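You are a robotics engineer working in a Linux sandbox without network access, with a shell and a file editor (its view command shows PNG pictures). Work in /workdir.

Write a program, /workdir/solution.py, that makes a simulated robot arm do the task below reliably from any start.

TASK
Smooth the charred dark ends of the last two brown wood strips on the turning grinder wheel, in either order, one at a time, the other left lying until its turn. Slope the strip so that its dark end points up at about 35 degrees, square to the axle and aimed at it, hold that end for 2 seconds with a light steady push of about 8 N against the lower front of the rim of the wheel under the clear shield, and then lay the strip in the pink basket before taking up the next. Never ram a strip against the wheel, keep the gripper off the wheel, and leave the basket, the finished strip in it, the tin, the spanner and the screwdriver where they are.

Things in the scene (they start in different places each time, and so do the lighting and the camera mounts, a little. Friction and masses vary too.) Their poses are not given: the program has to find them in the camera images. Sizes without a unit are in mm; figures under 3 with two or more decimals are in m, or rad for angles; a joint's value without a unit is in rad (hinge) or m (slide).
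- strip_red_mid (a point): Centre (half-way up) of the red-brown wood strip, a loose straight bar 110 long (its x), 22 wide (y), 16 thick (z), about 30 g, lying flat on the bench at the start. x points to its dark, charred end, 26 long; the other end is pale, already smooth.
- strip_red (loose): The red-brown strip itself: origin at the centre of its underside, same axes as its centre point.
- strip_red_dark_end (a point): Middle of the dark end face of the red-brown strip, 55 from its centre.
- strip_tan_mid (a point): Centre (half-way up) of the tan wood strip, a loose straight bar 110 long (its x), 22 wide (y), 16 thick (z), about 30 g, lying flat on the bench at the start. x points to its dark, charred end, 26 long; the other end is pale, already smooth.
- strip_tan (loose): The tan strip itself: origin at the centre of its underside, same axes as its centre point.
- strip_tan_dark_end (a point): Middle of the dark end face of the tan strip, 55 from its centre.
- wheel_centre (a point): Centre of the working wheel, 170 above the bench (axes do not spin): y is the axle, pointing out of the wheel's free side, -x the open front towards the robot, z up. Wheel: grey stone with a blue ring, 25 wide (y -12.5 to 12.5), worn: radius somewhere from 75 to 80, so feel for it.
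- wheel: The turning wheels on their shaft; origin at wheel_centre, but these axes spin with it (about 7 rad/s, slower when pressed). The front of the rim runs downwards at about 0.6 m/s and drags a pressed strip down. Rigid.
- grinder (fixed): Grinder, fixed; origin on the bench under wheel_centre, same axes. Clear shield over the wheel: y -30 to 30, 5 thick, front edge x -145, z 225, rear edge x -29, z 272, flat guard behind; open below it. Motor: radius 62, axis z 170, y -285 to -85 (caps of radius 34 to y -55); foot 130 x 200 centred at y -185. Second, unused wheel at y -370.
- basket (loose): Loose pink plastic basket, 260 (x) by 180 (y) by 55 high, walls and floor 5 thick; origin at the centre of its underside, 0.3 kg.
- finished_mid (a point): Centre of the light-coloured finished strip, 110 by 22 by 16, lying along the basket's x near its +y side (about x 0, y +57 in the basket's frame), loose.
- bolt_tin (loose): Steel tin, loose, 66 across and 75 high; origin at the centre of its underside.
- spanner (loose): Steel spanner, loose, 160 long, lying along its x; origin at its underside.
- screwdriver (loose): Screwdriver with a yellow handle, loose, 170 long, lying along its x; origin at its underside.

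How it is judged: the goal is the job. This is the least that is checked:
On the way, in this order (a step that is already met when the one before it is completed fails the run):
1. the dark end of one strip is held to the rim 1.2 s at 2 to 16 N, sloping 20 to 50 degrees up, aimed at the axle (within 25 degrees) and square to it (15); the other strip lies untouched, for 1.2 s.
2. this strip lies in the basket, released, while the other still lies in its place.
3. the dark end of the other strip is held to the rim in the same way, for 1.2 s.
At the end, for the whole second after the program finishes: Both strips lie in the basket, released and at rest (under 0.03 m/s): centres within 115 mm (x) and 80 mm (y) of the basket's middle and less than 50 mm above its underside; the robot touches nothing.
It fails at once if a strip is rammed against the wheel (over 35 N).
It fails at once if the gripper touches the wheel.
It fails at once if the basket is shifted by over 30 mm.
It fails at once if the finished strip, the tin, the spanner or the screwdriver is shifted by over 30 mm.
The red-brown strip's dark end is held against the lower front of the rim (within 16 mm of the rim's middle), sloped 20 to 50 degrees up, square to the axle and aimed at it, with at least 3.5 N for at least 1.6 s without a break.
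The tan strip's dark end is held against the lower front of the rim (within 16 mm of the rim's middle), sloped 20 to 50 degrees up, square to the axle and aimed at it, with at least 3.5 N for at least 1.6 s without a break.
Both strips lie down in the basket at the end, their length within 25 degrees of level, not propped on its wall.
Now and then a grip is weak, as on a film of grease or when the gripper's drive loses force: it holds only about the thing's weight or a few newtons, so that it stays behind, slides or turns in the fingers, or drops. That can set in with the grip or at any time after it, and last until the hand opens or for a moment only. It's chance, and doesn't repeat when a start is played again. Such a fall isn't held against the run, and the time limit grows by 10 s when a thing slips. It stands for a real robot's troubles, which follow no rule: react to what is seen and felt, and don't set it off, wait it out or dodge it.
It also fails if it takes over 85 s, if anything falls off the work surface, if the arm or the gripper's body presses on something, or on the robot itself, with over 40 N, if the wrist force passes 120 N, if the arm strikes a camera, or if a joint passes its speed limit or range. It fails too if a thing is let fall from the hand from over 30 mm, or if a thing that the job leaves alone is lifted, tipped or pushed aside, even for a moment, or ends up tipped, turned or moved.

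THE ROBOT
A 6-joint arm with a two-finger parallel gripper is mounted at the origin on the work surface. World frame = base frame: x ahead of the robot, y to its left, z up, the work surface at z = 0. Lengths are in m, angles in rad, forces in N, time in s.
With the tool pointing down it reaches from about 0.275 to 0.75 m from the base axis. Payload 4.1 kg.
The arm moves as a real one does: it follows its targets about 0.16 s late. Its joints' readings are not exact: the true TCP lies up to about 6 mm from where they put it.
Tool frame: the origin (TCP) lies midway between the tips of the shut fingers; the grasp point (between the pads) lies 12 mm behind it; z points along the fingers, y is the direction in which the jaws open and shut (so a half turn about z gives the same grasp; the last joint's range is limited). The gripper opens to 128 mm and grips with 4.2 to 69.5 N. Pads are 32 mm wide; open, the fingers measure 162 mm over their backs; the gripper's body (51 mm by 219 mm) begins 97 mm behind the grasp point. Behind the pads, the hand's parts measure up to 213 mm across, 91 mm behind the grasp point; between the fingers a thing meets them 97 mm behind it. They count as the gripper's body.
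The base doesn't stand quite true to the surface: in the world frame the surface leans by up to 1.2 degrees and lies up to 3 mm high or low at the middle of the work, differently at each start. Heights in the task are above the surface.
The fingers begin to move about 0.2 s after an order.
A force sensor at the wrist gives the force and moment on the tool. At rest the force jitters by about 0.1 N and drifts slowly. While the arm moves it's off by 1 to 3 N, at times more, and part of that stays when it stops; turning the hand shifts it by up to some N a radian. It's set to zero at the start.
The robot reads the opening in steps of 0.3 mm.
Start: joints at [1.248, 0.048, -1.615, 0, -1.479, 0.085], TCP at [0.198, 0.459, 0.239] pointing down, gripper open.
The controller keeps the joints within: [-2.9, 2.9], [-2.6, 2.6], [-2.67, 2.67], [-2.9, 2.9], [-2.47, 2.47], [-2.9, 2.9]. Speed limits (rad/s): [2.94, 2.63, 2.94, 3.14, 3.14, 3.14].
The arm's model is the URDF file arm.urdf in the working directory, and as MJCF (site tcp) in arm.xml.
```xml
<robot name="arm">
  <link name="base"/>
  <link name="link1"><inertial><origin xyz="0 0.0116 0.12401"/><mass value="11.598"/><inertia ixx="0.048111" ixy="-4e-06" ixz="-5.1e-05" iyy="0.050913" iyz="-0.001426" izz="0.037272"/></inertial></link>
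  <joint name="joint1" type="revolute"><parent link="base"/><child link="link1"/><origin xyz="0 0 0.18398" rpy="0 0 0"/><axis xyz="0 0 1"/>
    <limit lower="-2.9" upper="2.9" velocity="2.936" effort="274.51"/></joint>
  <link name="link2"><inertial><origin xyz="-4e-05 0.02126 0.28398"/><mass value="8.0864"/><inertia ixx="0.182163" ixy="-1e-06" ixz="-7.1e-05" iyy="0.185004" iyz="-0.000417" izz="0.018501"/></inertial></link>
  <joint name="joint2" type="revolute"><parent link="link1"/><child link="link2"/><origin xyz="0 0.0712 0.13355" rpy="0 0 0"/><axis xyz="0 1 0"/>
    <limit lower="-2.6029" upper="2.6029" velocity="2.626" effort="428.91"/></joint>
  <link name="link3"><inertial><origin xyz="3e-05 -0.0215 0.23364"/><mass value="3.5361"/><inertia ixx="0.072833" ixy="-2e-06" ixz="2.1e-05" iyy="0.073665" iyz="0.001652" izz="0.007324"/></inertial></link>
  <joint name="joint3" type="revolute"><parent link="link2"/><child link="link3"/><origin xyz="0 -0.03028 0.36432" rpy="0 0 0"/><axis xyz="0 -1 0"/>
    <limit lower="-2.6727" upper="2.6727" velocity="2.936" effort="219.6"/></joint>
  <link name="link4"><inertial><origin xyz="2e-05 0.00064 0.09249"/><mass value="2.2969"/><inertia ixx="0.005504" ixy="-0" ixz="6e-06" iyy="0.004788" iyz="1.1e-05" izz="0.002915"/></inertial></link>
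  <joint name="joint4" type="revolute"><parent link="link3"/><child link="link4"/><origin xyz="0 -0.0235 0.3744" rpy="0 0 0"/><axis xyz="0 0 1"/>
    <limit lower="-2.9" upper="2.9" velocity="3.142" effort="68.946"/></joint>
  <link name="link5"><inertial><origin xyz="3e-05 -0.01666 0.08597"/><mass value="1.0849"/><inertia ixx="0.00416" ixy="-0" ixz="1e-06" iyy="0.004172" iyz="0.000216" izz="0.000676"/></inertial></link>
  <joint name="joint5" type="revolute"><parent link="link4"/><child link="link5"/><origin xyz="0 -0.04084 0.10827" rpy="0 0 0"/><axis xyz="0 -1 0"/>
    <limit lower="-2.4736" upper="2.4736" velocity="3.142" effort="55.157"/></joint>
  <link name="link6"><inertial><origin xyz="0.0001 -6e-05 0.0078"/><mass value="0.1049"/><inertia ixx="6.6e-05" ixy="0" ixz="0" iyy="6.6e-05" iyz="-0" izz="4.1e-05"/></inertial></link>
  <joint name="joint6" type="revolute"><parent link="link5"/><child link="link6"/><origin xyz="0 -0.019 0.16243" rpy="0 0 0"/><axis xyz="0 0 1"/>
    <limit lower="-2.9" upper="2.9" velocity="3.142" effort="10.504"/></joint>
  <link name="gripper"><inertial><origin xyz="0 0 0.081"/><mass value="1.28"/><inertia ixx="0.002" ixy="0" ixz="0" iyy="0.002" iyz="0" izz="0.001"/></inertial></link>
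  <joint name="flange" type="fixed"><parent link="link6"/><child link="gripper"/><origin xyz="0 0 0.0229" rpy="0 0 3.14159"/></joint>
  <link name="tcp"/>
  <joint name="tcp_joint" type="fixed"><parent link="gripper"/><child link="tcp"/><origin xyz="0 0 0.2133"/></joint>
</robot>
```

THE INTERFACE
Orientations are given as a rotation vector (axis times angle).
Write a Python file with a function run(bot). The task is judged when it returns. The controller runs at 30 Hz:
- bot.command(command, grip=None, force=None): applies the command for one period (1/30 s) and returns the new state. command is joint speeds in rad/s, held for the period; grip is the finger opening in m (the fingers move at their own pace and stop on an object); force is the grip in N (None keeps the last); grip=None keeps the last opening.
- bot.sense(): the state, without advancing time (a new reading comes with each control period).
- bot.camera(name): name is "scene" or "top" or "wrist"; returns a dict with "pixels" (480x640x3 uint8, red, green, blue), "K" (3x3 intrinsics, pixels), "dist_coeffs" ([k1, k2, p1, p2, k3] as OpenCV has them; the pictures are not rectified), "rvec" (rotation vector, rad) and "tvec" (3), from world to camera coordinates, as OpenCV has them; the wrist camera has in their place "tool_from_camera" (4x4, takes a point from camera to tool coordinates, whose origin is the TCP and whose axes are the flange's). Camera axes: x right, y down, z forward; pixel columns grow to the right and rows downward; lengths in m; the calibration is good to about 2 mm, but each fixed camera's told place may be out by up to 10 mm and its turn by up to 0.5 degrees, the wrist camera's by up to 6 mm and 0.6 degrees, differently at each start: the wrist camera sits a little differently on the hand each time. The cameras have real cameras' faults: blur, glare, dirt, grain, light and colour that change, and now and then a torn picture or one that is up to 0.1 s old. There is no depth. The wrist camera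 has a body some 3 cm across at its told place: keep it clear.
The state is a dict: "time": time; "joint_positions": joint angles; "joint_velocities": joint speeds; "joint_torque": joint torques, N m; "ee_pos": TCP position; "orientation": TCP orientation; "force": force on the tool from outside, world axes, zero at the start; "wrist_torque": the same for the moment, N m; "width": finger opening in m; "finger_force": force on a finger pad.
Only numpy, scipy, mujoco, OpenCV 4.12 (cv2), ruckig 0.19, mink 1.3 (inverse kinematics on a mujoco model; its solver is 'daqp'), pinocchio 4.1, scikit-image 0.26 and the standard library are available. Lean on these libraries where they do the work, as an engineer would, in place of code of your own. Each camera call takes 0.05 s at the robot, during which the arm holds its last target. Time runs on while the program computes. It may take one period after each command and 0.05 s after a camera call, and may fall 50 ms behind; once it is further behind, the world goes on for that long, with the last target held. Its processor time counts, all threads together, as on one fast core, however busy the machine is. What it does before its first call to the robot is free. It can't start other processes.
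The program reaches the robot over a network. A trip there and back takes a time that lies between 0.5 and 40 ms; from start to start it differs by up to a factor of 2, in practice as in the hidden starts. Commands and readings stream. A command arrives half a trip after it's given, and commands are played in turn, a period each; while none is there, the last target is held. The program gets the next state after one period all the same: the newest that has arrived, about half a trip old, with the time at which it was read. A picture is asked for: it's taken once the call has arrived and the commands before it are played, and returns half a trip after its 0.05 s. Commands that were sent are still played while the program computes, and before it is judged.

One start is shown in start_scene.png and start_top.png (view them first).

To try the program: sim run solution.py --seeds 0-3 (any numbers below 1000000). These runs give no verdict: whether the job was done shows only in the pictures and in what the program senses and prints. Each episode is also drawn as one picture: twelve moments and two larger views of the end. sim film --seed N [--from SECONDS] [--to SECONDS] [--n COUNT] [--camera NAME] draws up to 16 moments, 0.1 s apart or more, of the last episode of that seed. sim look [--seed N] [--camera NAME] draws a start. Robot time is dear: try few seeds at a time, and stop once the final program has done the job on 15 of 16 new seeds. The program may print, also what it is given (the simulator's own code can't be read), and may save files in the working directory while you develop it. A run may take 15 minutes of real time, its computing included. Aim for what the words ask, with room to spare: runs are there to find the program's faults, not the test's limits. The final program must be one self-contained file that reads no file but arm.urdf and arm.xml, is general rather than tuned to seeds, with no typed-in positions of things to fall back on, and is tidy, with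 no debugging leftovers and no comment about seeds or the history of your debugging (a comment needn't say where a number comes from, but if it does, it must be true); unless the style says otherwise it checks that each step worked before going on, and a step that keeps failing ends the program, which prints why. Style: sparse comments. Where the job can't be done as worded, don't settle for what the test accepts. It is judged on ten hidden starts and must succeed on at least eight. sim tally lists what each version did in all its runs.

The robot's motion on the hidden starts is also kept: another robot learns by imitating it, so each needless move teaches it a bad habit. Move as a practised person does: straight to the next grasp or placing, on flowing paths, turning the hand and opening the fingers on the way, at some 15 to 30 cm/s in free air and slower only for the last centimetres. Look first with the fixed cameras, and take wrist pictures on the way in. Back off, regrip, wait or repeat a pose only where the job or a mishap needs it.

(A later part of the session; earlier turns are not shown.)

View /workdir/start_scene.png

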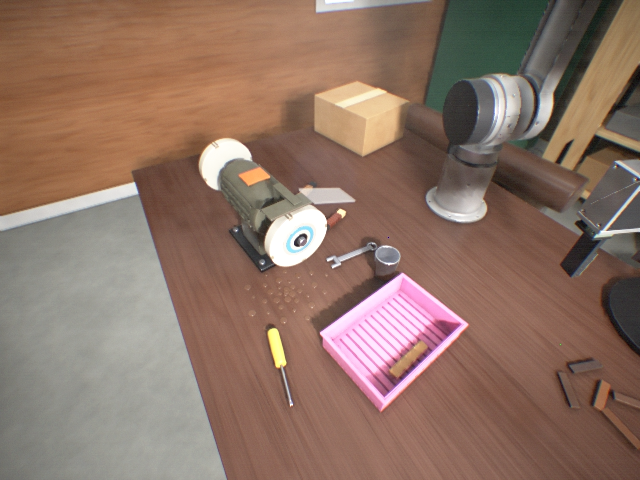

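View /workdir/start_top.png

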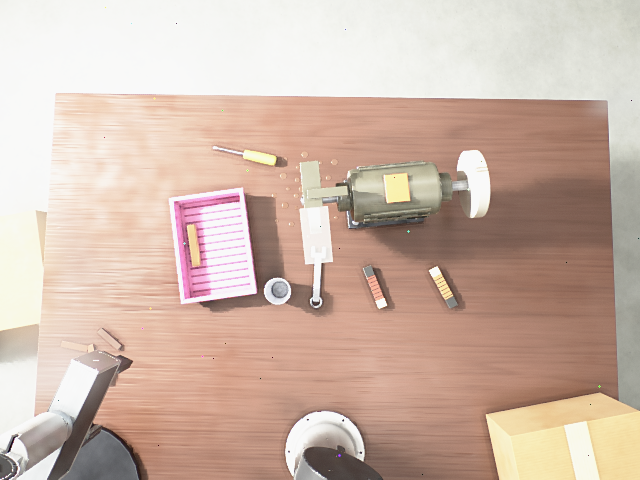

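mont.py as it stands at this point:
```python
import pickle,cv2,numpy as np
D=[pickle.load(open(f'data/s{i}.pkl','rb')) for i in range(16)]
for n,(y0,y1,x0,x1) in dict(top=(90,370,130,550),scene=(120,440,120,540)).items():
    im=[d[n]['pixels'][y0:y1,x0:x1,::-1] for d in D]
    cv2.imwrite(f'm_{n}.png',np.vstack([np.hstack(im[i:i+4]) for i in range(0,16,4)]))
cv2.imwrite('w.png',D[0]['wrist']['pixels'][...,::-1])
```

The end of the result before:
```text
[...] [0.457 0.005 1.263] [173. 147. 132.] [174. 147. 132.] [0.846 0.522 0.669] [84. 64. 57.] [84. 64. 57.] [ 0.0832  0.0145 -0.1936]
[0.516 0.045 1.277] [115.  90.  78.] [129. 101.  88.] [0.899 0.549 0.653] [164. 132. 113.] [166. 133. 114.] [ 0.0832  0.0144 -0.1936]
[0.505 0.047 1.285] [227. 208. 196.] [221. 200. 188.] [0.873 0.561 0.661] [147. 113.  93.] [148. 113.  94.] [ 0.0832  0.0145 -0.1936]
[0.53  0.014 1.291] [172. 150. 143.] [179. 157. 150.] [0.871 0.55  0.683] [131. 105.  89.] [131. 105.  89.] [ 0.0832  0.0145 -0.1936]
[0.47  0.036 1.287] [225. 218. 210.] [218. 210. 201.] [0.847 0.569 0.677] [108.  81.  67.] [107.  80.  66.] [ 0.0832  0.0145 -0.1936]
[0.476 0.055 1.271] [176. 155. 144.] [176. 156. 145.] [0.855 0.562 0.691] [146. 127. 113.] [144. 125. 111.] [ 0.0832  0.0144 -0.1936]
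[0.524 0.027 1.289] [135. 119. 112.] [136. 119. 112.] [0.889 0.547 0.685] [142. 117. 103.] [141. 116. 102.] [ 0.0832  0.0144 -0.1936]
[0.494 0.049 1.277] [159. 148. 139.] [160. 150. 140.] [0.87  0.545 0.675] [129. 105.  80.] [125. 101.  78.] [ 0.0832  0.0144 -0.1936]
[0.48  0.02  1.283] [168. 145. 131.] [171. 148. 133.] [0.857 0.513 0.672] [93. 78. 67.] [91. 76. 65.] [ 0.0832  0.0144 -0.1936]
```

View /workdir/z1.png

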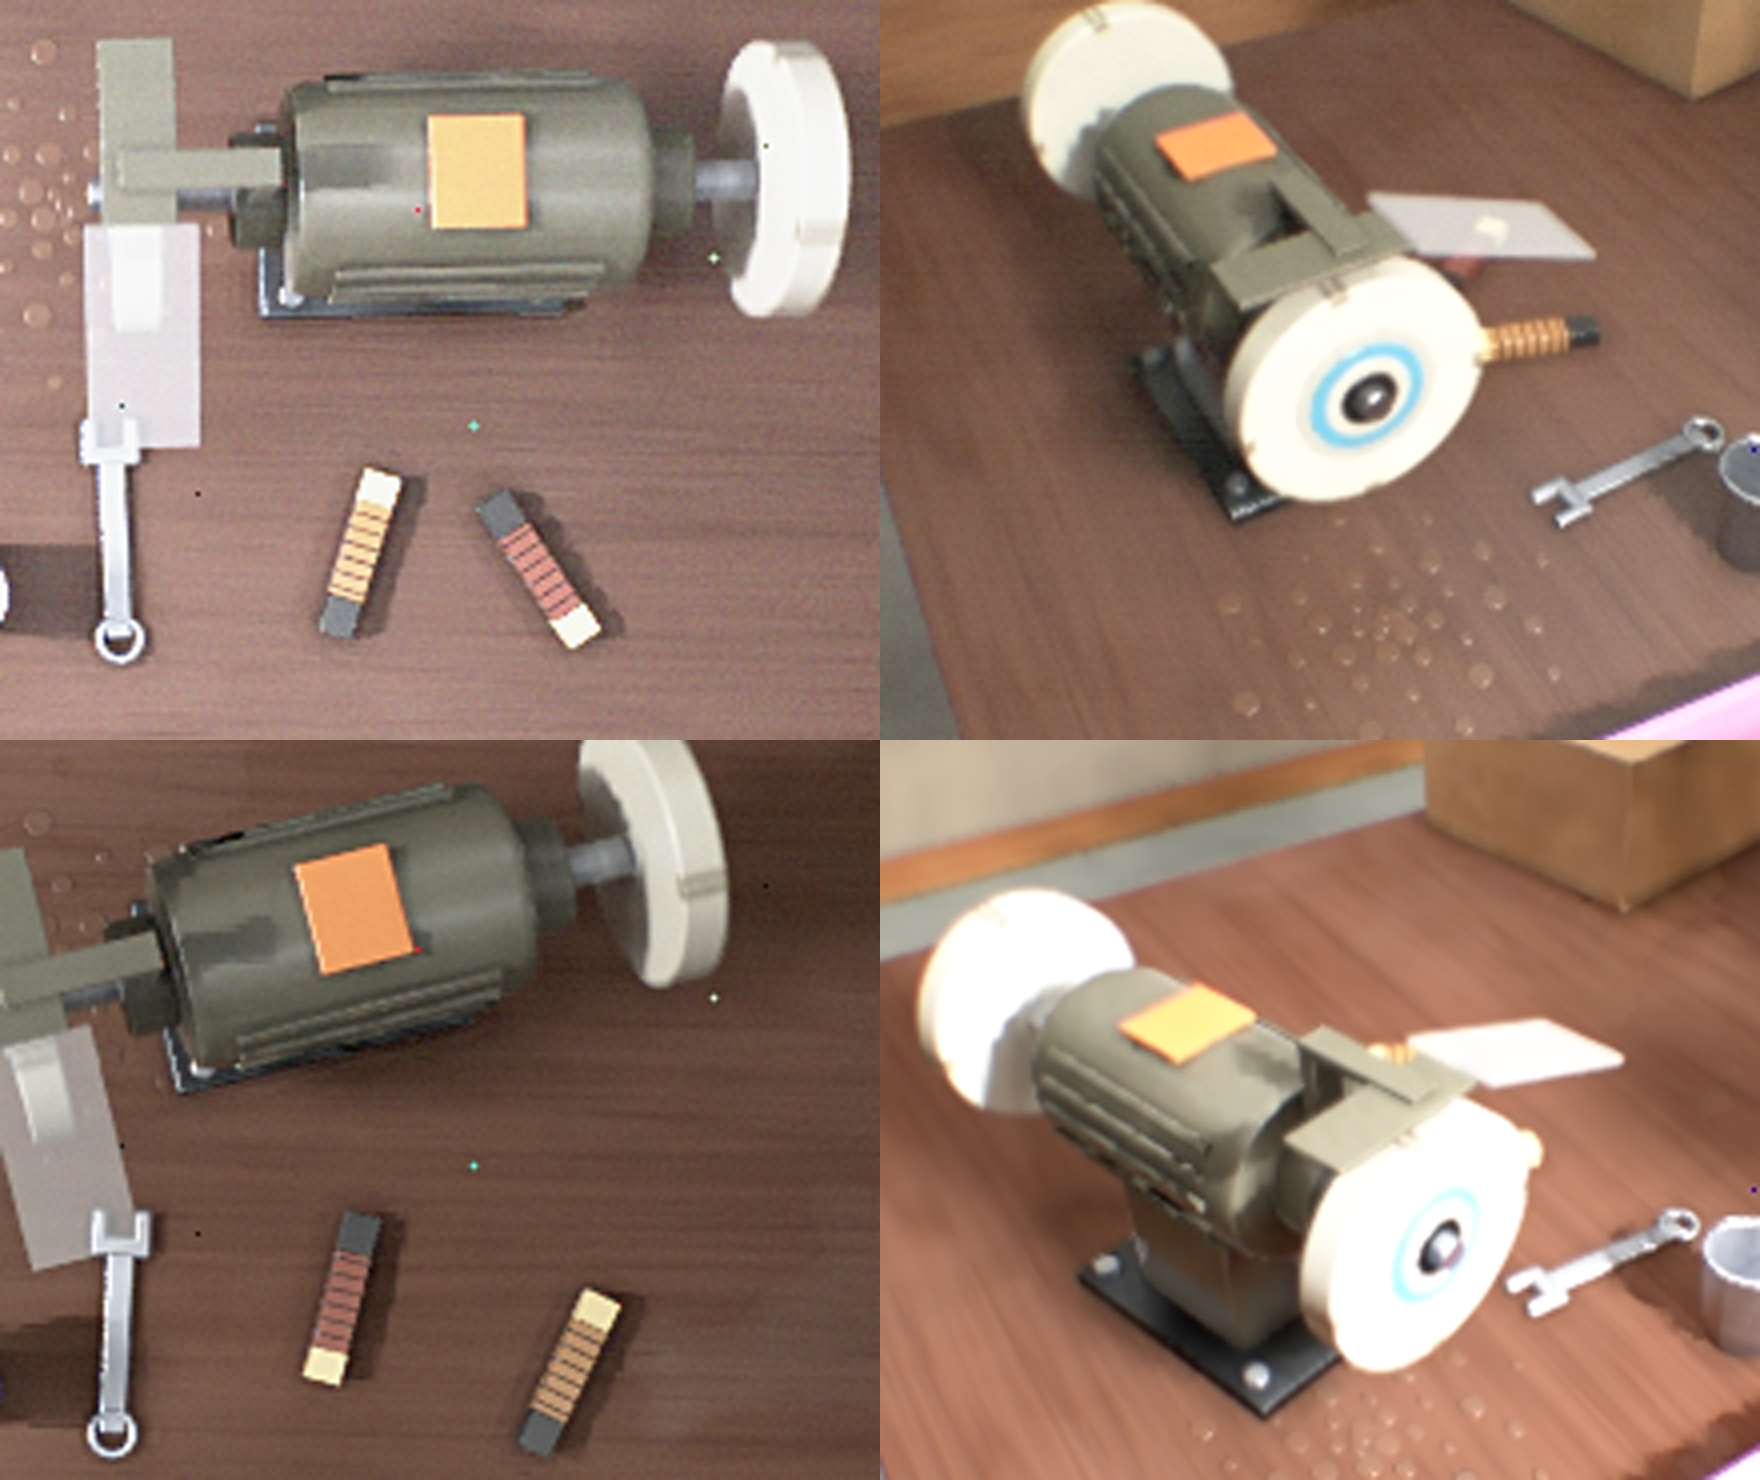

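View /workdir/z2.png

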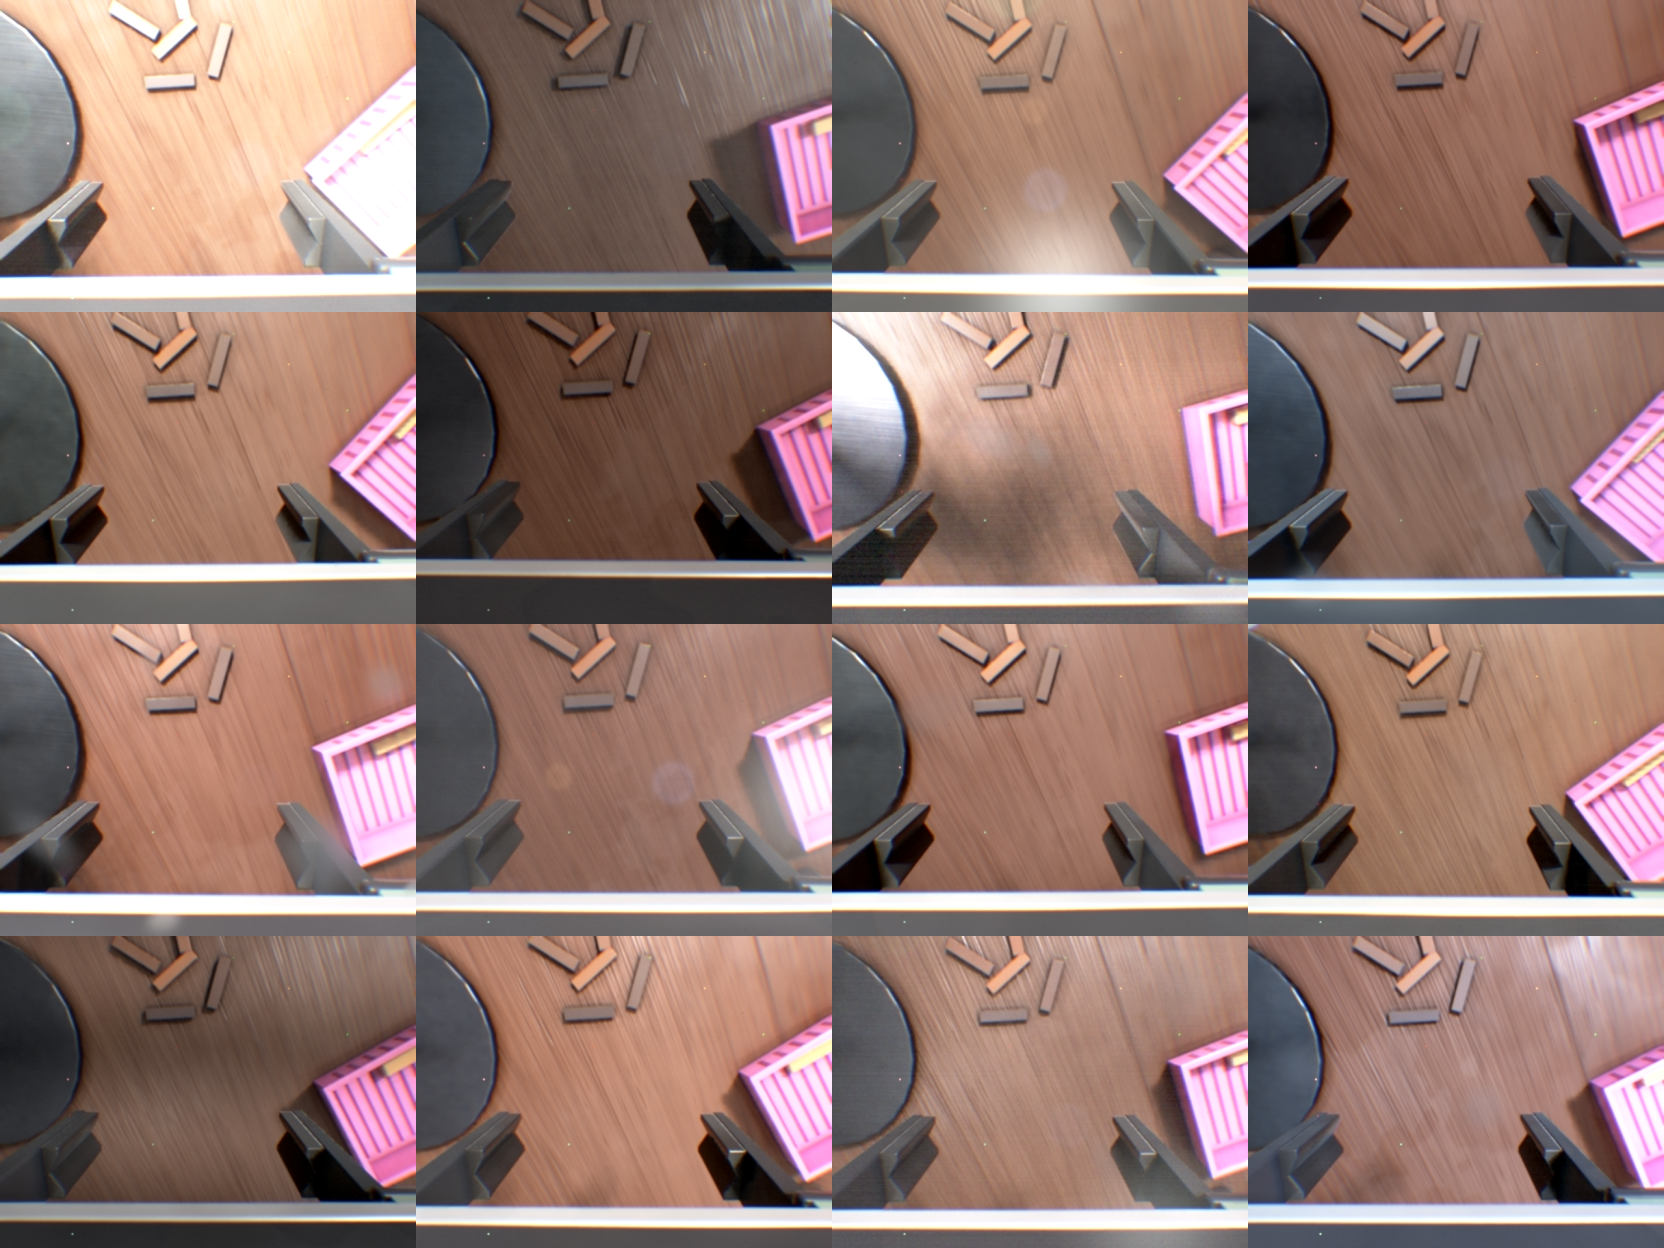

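```bash
cd /workdir; cat > vis.py <<'E'
import cv2
import numpy as np
from scipy.spatial.transform import Rotation

cv2.setNumThreads(1)

STRIP_L, STRIP_W, STRIP_T, DARK_L, PALE_L = 0.110, 0.022, 0.016, 0.026, 0.022
AXLE_Z, WHEEL_R, WHEEL_W = 0.170, 0.0775, 0.025
BASKET_L, BASKET_W, BASKET_H, BASKET_WALL = 0.260, 0.180, 0.055, 0.005


def frame(p):
    """4x4 transform of (x, y, z, yaw, pitch up, roll); missing values are zero."""
    x, y, z, yaw, pitch, roll = *p, *[0.0] * (6 - len(p))
    T = np.eye(4)
    T[:3, :3] = Rotation.from_euler("ZYX", [yaw, -pitch, roll]).as_matrix()
    T[:3, 3] = x, y, z
    return T


def apply(T, points):
    return np.asarray(points) @ T[:3, :3].T + T[:3, 3]


def wrap(angle):
    return (angle + np.pi) % (2 * np.pi) - np.pi


class View:
    """A picture, and the pose of its camera in the frame in which things are sought."""

    def __init__(self, shot, pose=None):
        self.image = cv2.GaussianBlur(shot["pixels"].astype(np.float32), (0, 0), 0.8)
        self.K, self.dist = np.asarray(shot["K"]), np.asarray(shot["dist_coeffs"])
        if pose is None:
            pose = np.eye(4)
            pose[:3, :3] = Rotation.from_rotvec(shot["rvec"]).as_matrix()
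            pose[:3, 3] = shot["tvec"]
            pose = np.linalg.inv(pose)
        self.pose = pose

    def project(self, points):
        c = (points - self.pose[:3, 3]) @ self.pose[:3, :3]
        xy = c[..., :2] / np.maximum(c[..., 2:], 1e-3)
        r2 = np.minimum((xy ** 2).sum(-1, keepdims=True), 2.0)
        xy = xy * (1 + r2 * (self.dist[0] + r2 * self.dist[1]))
        return xy * np.diag(self.K)[:2] + self.K[:2, 2]

    def sample(self, uv):
        return cv2.remap(self.image, uv.astype(np.float32), None, cv2.INTER_LINEAR,
                         borderMode=cv2.BORDER_REPLICATE)

    def rectify(self, T, xs, ys):
        """The picture laid on the xy plane of T; rows follow xs, columns ys."""
        grid = np.stack(np.broadcast_arrays(xs[:, None], ys[None], 0.0), -1)
        return self.sample(self.project(apply(T, grid)))


def edges(corners, step, closed=True):
    """Points along a polygon, each with its direction: (n, 2, 3)."""
    corners = np.array(corners, float)
    out = []
    for a, b in list(zip(corners, np.roll(corners, -1, 0)))[:None if closed else -1]:
        length = np.linalg.norm(b - a)
        n = max(1, round(length / step))
        out += [(a + (b - a) * (i + 1) / (n + 1), (b - a) / length) for i in range(n)]
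    return np.array(out)


def rectangle(x0, x1, y0, y1, z, step):
    return edges([(x0, y0, z), (x1, y0, z), (x1, y1, z), (x0, y1, z)], step)


def arc(y, radius, a0, a1, step):
    """Part of a circle about the axle; angles in degrees, from the front upwards."""
    a = np.radians(np.linspace(a0, a1, round(np.radians(a1 - a0) * radius / step) + 1))
    return edges(np.c_[-radius * np.cos(a), np.full_like(a, y), AXLE_Z + radius * np.sin(a)], step, False)


SHIELD = [(-0.146, -0.03, 0.227), (-0.030, -0.03, 0.274), (-0.030, 0.03, 0.274), (-0.146, 0.03, 0.227)]
GRINDER_FROM_ABOVE = np.concatenate([
    edges(SHIELD, 0.010),
    rectangle(-0.030, 0.030, -0.210, -0.160, 0.235, 0.008),
    edges([(-0.025, 0.02, 0.265), (0.07, 0.02, 0.265), (0.07, -0.02, 0.265), (0.02, -0.02, 0.265)], 0.012, False),
    edges([(0.062, -0.10, AXLE_Z), (0.062, -0.27, AXLE_Z)], 0.02, False),
    arc(-0.3825, WHEEL_R, 20, 160, 0.010),
    arc(WHEEL_W / 2, WHEEL_R, 0, 50, 0.010), arc(-WHEEL_W / 2, WHEEL_R, 0, 50, 0.010)])
BASKET_RIM = rectangle(-BASKET_L / 2, BASKET_L / 2, -BASKET_W / 2, BASKET_W / 2, BASKET_H, 0.010)
STRIP_TOP = np.concatenate(
    [rectangle(-STRIP_L / 2, STRIP_L / 2, -STRIP_W / 2, STRIP_W / 2, STRIP_T / 2, 0.003)] +
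    [edges([(x, -STRIP_W / 2, STRIP_T / 2), (x, STRIP_W / 2, STRIP_T / 2)], 0.003, False)
     for x in (STRIP_L / 2 - DARK_L, PALE_L - STRIP_L / 2)])

REACH_X, REACH_Y = (0.15, 0.85), (-0.65, 0.65)


def search_outline(view, model, yaws, cell=0.004):
    """Best (x, y, 0, yaw) of an edge model anywhere on the bench, and its score in 0..1."""
    pad = int(np.hypot(*model[:, 0, :2].T).max() / cell) + 2
    xs, ys = (np.arange(a - pad * cell, b + pad * cell, cell) for a, b in (REACH_X, REACH_Y))
    nx, ny = len(xs) - 2 * pad, len(ys) - 2 * pad
    heights = np.round(model[:, 0, 2] / 0.028) * 0.028
    maps = {}
    for z in set(heights):
        flat = view.rectify(frame((0, 0, z)), xs, ys)
        gx, gy = (cv2.Sobel(flat, -1, *d, scale=1 / 8) for d in ((0, 1), (1, 0)))
        xx, xy, yy = (np.einsum("ijk,ijk->ij", a, b) for a, b in ((gx, gx), (gx, gy), (gy, gy)))
        size = np.sqrt(xx + yy)
        size = size / (size + 3 * np.median(size) + 3) / (xx + yy + 1e-6)
        c2, s2 = (xx - yy) * size, 2 * xy * size
        for k in range(12):
            c, s = float(np.cos(k * np.pi / 6)), float(np.sin(k * np.pi / 6))
            maps[z, k] = (100 * np.maximum(c2 * c + s2 * s, -0.2)).astype(np.int16)
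    best = (-1, None)
    for yaw in yaws:
        moved = model @ frame((0, 0, 0, yaw))[:3, :3].T
        cells = np.round(moved[:, 0, :2] / cell).astype(int) + pad
        bins = np.round((np.arctan2(moved[:, 1, 1], moved[:, 1, 0]) + np.pi / 2) * 12 / np.pi).astype(int) % 12
        total = np.zeros((nx, ny), np.int16)
        for (i, j), k, z in zip(cells, bins, heights):
            total += maps[z, k][i:i + nx, j:j + ny]
        _, top, _, (j, i) = cv2.minMaxLoc(total)
        if top > best[0]:
            best = top, np.array([xs[pad + i], ys[pad + j], 0, yaw])
    return best[1], best[0] / (100 * len(model))


def fit_edges(view, model, pose, sigma, reaches=(6, 3, 2), place=frame, visible=None):
    """Pull a pose on to the picture's edges, held back by a prior of spread sigma.

    Returns the pose and a mask of the model's points that found an edge."""
    prior, pose, sigma = np.array(pose, float), np.array(pose, float), np.array(sigma, float)
    points, ahead = model[:, 0], model[:, 0] + 1e-3 * model[:, 1]
    for reach in reaches:
        T = place(pose)
        uv = view.project(apply(T, points))
        along = view.project(apply(T, ahead)) - uv
        along /= np.linalg.norm(along, axis=1, keepdims=True) + 1e-9
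        normal = along[:, ::-1] * (1, -1)
        seen = ((uv > 4) & (uv < (635, 475))).all(1)
        if visible:
            seen &= visible(uv)
        offsets = np.arange(-reach - 1, reach + 1.1, 0.5)
        line = uv[:, None] + offsets[:, None] * normal[:, None]
        profile = sum(view.sample(line + k * along[:, None]) for k in (-1.5, 0, 1.5)) / 3
        slope = np.linalg.norm(profile[:, 2:] - profile[:, :-2], axis=2)
        left, mid, right = slope[:, :-2], slope[:, 1:-1], slope[:, 2:]
        offsets = offsets[2:-2]
        peaks = mid * ((mid >= left) & (mid > right)) / (1 + (offsets / reach) ** 2)
        pick = np.arange(len(uv)), peaks.argmax(1)
        bend = np.minimum(left[pick] - 2 * mid[pick] + right[pick], -1e-6)
        shift = offsets[pick[1]] + np.clip(0.25 * (left[pick] - right[pick]) / bend, -0.5, 0.5)
        strength = peaks[pick] * seen
        J = np.stack([((view.project(apply(place(pose + d), points)) - uv) * normal).sum(1) * 100
                      for d in np.diag(sigma / 100)], 1)
        step = np.zeros(len(pose))
        for scale in (reach, reach / 2, reach / 3, reach / 4):
            w = 0.5 * strength / (strength + 8) / (1 + ((shift - J @ step) / scale) ** 2) ** 2
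            step = np.linalg.solve(J.T * w @ J + np.eye(len(pose)), J.T @ (w * shift) + (prior - pose) / sigma)
        pose += step * sigma
    return pose, (np.abs(shift - J @ step) < 1.2) & (strength > 3)


BENCH_RGB, PALE_RGB, DARK_RGB = (150, 108, 92), (250, 235, 190), (75, 72, 70)
MIDDLE_RGB = {"red": (160, 88, 72), "tan": (205, 150, 95)}


def strip_template(name, yaw, cell, half):
    """A strip seen from above, in a patch that reaches half = (x, y) from its centre."""
    x, y = np.meshgrid(*(np.arange(-round(h / cell), round(h / cell) + 1) * cell for h in half), indexing="ij")
    u, v = x * np.cos(yaw) + y * np.sin(yaw), y * np.cos(yaw) - x * np.sin(yaw)

    def soft(d):
        return np.clip(0.5 + d / (1.5 * cell), 0, 1)[..., None]

    colour = np.array(MIDDLE_RGB[name], float)
    colour = colour + soft(u - STRIP_L / 2 + DARK_L) * (DARK_RGB - colour)
    colour = colour + soft(PALE_L - STRIP_L / 2 - u) * (PALE_RGB - colour)
    inside = soft(STRIP_L / 2 - abs(u)) * soft(STRIP_W / 2 - abs(v))
    return (inside * (colour - BENCH_RGB)).astype(np.float32)


def features(rgb):
    """Brightness, and the two colour differences, which are weighted up."""
    return cv2.transform(rgb, np.array([[0.4, 0.4, 0.2], [1.5, -1.5, 0], [0, 1.0, -1.0]], np.float32))


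def match_strip(flat, name, yaw, cell):
    c, s = abs(np.cos(yaw)), abs(np.sin(yaw))
    half = 0.063 * c + 0.021 * s, 0.063 * s + 0.021 * c
    template = features(strip_template(name, yaw, cell, half))
    scores = cv2.matchTemplate(flat, template, cv2.TM_CCOEFF_NORMED)
    _, score, _, (j, i) = cv2.minMaxLoc(scores)
    return score, i + template.shape[0] // 2, j + template.shape[1] // 2
E
cat > t1.py <<'E'
import pickle,time,sys
from vis import *
D=[pickle.load(open(f'data/s{i}.pkl','rb')) for i in range(16)]
ims=[]
def draw(im,v,model,p,f,ok=None,off=(0,0)):
    for k,q in enumerate(v.project(apply(frame(p),model[:,0]))):
        cv2.circle(im,tuple(((q-off+.5)*f*16-8).astype(int)),20,(0,255,0) if ok is None or ok[k] else (0,0,255),-1,cv2.LINE_AA,4)
for s,d in enumerate(D):
    t=time.time()
    sh=dict(d['top']); sh['pixels']=(d['top']['pixels'].astype(np.float32)+d['top2']['pixels'])/2
    v=View(sh)
    g,gs=search_outline(v,GRINDER_FROM_ABOVE,np.radians(np.arange(-50,51,2)))
    g,gok=fit_edges(v,GRINDER_FROM_ABOVE,g,(.01,.01,.005,.05),(4,3,2))
    t1=time.time()
    b,bs=search_outline(v,BASKET_RIM,np.radians(np.arange(-90,90,2.5)))
    b,bok=fit_edges(v,BASKET_RIM,b,(.01,.01,.005,.05),(4,3,2))
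    t2=time.time()
    cell=.004;xs,ys=np.arange(*REACH_X,cell),np.arange(*REACH_Y,cell)
    flat=features(v.rectify(frame((0,0,.016)),xs,ys))
    im=cv2.resize(sh['pixels'].astype(np.uint8)[90:370,130:550,::-1],None,fx=2,fy=2,interpolation=cv2.INTER_CUBIC)
    o=[]
    for n in MIDDLE_RGB:
        r=sorted([(*match_strip(flat,n,y,cell),y) for y in np.radians(np.arange(-180,180,10))],reverse=True)
        sc,i,j,y=r[0]; sec=[a[0] for a in r if abs(a[1]-i)+abs(a[2]-j)>8 or abs(wrap(a[3]-y))>1][0]
        p,ok=fit_edges(v,STRIP_TOP,(xs[i],ys[j],.008,y),(.005,.005,.001,.1),(3,2,2))
        draw(im,v,STRIP_TOP[::2],p,2,ok[::2],(130,90)); o+=[n,round(sc,2),round(sec,2),p[[0,1,3]].round(3),ok.mean().round(2)]
    print(s,'G',g.round(3),round(gs,2),gok.mean().round(2),'B',b.round(3),round(bs,2),bok.mean().round(2),*o,np.round([t1-t,t2-t1,time.time()-t2],2))
    draw(im,v,GRINDER_FROM_ABOVE,g,2,gok,(130,90));draw(im,v,BASKET_RIM,b,2,bok,(130,90));ims.append(im)
cv2.imwrite('z1.png',np.vstack([np.hstack([ims[i],ims[j]]) for i,j in((10,8),(9,11),(1,6))]))
E
OMP_NUM_THREADS=1 python t1.py
```

View /workdir/z1.png

```text
0 G [ 0.644  0.01  -0.    -0.005] 0.74 0.99 B [0.488 0.312 0.005 0.403] 0.78 1.0 red 0.68 0.63 [ 0.441 -0.265  0.396] 1.0 tan 0.76 0.69 [ 0.459 -0.116  2.243] 1.0 [0.23 0.07 0.58]
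1 G [ 0.628  0.079 -0.006  0.333] 0.62 0.89 B [ 0.516  0.304 -0.    -0.065] 0.79 1.0 red 0.78 0.69 [ 0.431 -0.288 -0.167] 0.99 tan 0.83 0.73 [ 0.418 -0.123 -3.05 ] 0.99 [0.2  0.06 0.57]
2 G [ 0.629  0.012 -0.001  0.031] 0.59 0.88 B [0.528 0.297 0.005 0.479] 0.79 1.0 red 0.76 0.68 [ 0.43  -0.276 -0.814] 1.0 tan 0.78 0.72 [ 0.451 -0.123  2.526] 1.0 [0.18 0.07 0.57]
3 G [0.61  0.002 0.003 0.204] 0.63 0.88 B [0.51  0.304 0.002 0.034] 0.81 1.0 red 0.76 0.63 [ 0.45  -0.306 -0.632] 0.98 tan 0.77 0.7 [ 0.412 -0.143 -3.113] 1.0 [0.19 0.06 0.6 ]
4 G [ 0.645  0.033 -0.004  0.021] 0.7 0.94 B [ 0.522  0.324 -0.003  0.469] 0.84 1.0 red 0.8 0.65 [ 0.449 -0.279 -0.607] 0.94 tan 0.81 0.71 [ 0.435 -0.136 -3.175] 0.99 [0.21 0.07 0.6 ]
5 G [ 0.642  0.051 -0.007  0.094] 0.62 0.89 B [0.535 0.318 0.001 0.098] 0.72 1.0 red 0.67 0.62 [ 0.407 -0.136 -0.842] 1.0 tan 0.73 0.66 [ 0.407 -0.26   2.654] 1.0 [0.19 0.06 0.6 ]
6 G [0.633 0.015 0.002 0.133] 0.6 0.98 B [ 0.54   0.312  0.001 -0.117] 0.73 0.99 red 0.72 0.63 [ 0.462 -0.134 -0.298] 1.0 tan 0.79 0.68 [ 0.445 -0.305 -2.498] 0.98 [0.19 0.07 0.61]
7 G [ 0.632  0.057 -0.003  0.082] 0.69 0.98 B [0.503 0.294 0.003 0.505] 0.82 1.0 red 0.72 0.57 [ 0.454 -0.287  0.577] 1.0 tan 0.74 0.69 [ 0.424 -0.122  2.755] 1.0 [0.2  0.07 0.61]
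8 G [0.627 0.065 0.002 0.269] 0.69 0.95 B [0.5   0.312 0.001 0.01 ] 0.82 1.0 red 0.73 0.7 [ 0.457 -0.143 -0.221] 1.0 tan 0.79 0.75 [ 0.412 -0.29   2.751] 0.93 [0.19 0.07 0.61]
9 G [0.658 0.019 0.003 0.266] 0.47 0.84 B [0.537 0.326 0.001 0.05 ] 0.42 0.86 red 0.6 0.55 [ 0.494 -0.315  0.016] 0.62 tan 0.54 0.52 [ 0.491 -0.315  0.008] 0.6 [0.2  0.07 0.6 ]
10 G [ 0.652  0.005 -0.005  0.047] 0.69 0.98 B [ 0.532  0.317  0.003 -0.065] 0.79 0.98 red 0.73 0.64 [ 0.428 -0.264  0.604] 1.0 tan 0.72 0.7 [ 0.436 -0.147  2.877] 1.0 [0.2  0.07 0.58]
11 G [0.604 0.032 0.001 0.012] 0.63 0.87 B [ 0.481  0.279 -0.002  0.289] 0.78 1.0 red 0.64 0.64 [ 0.495 -0.234  1.598] 0.39 tan 0.8 0.69 [ 0.452 -0.28  -3.108] 0.98 [0.19 0.07 0.59]
12 G [0.618 0.074 0.001 0.061] 0.66 0.93 B [ 0.494  0.301 -0.001  0.152] 0.8 1.0 red 0.84 0.73 [ 0.458 -0.262 -0.702] 1.0 tan 0.84 0.74 [ 0.426 -0.137 -3.067] 0.96 [0.19 0.06 0.58]
13 G [0.655 0.063 0.    0.087] 0.57 0.93 B [0.512 0.322 0.003 0.184] 0.74 1.0 red 0.74 0.69 [ 0.468 -0.259 -0.889] 1.0 tan 0.84 0.74 [ 0.419 -0.111 -2.576] 0.97 [0.18 0.06 0.58]
14 G [0.639 0.03  0.005 0.306] 0.61 0.9 B [ 0.515  0.303 -0.     0.005] 0.84 0.97 red 0.75 0.63 [ 0.441 -0.125  0.395] 1.0 tan 0.8 0.72 [ 0.433 -0.275  2.373] 0.98 [0.19 0.07 0.59]
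15 G [ 0.638  0.056 -0.005  0.012] 0.66 0.98 B [0.531 0.279 0.003 0.104] 0.81 1.0 red 0.71 0.58 [ 0.439 -0.144 -0.277] 1.0 tan 0.72 0.7 [ 0.439 -0.144 -0.287] 1.0 [0.2  0.07 0.6 ]
```

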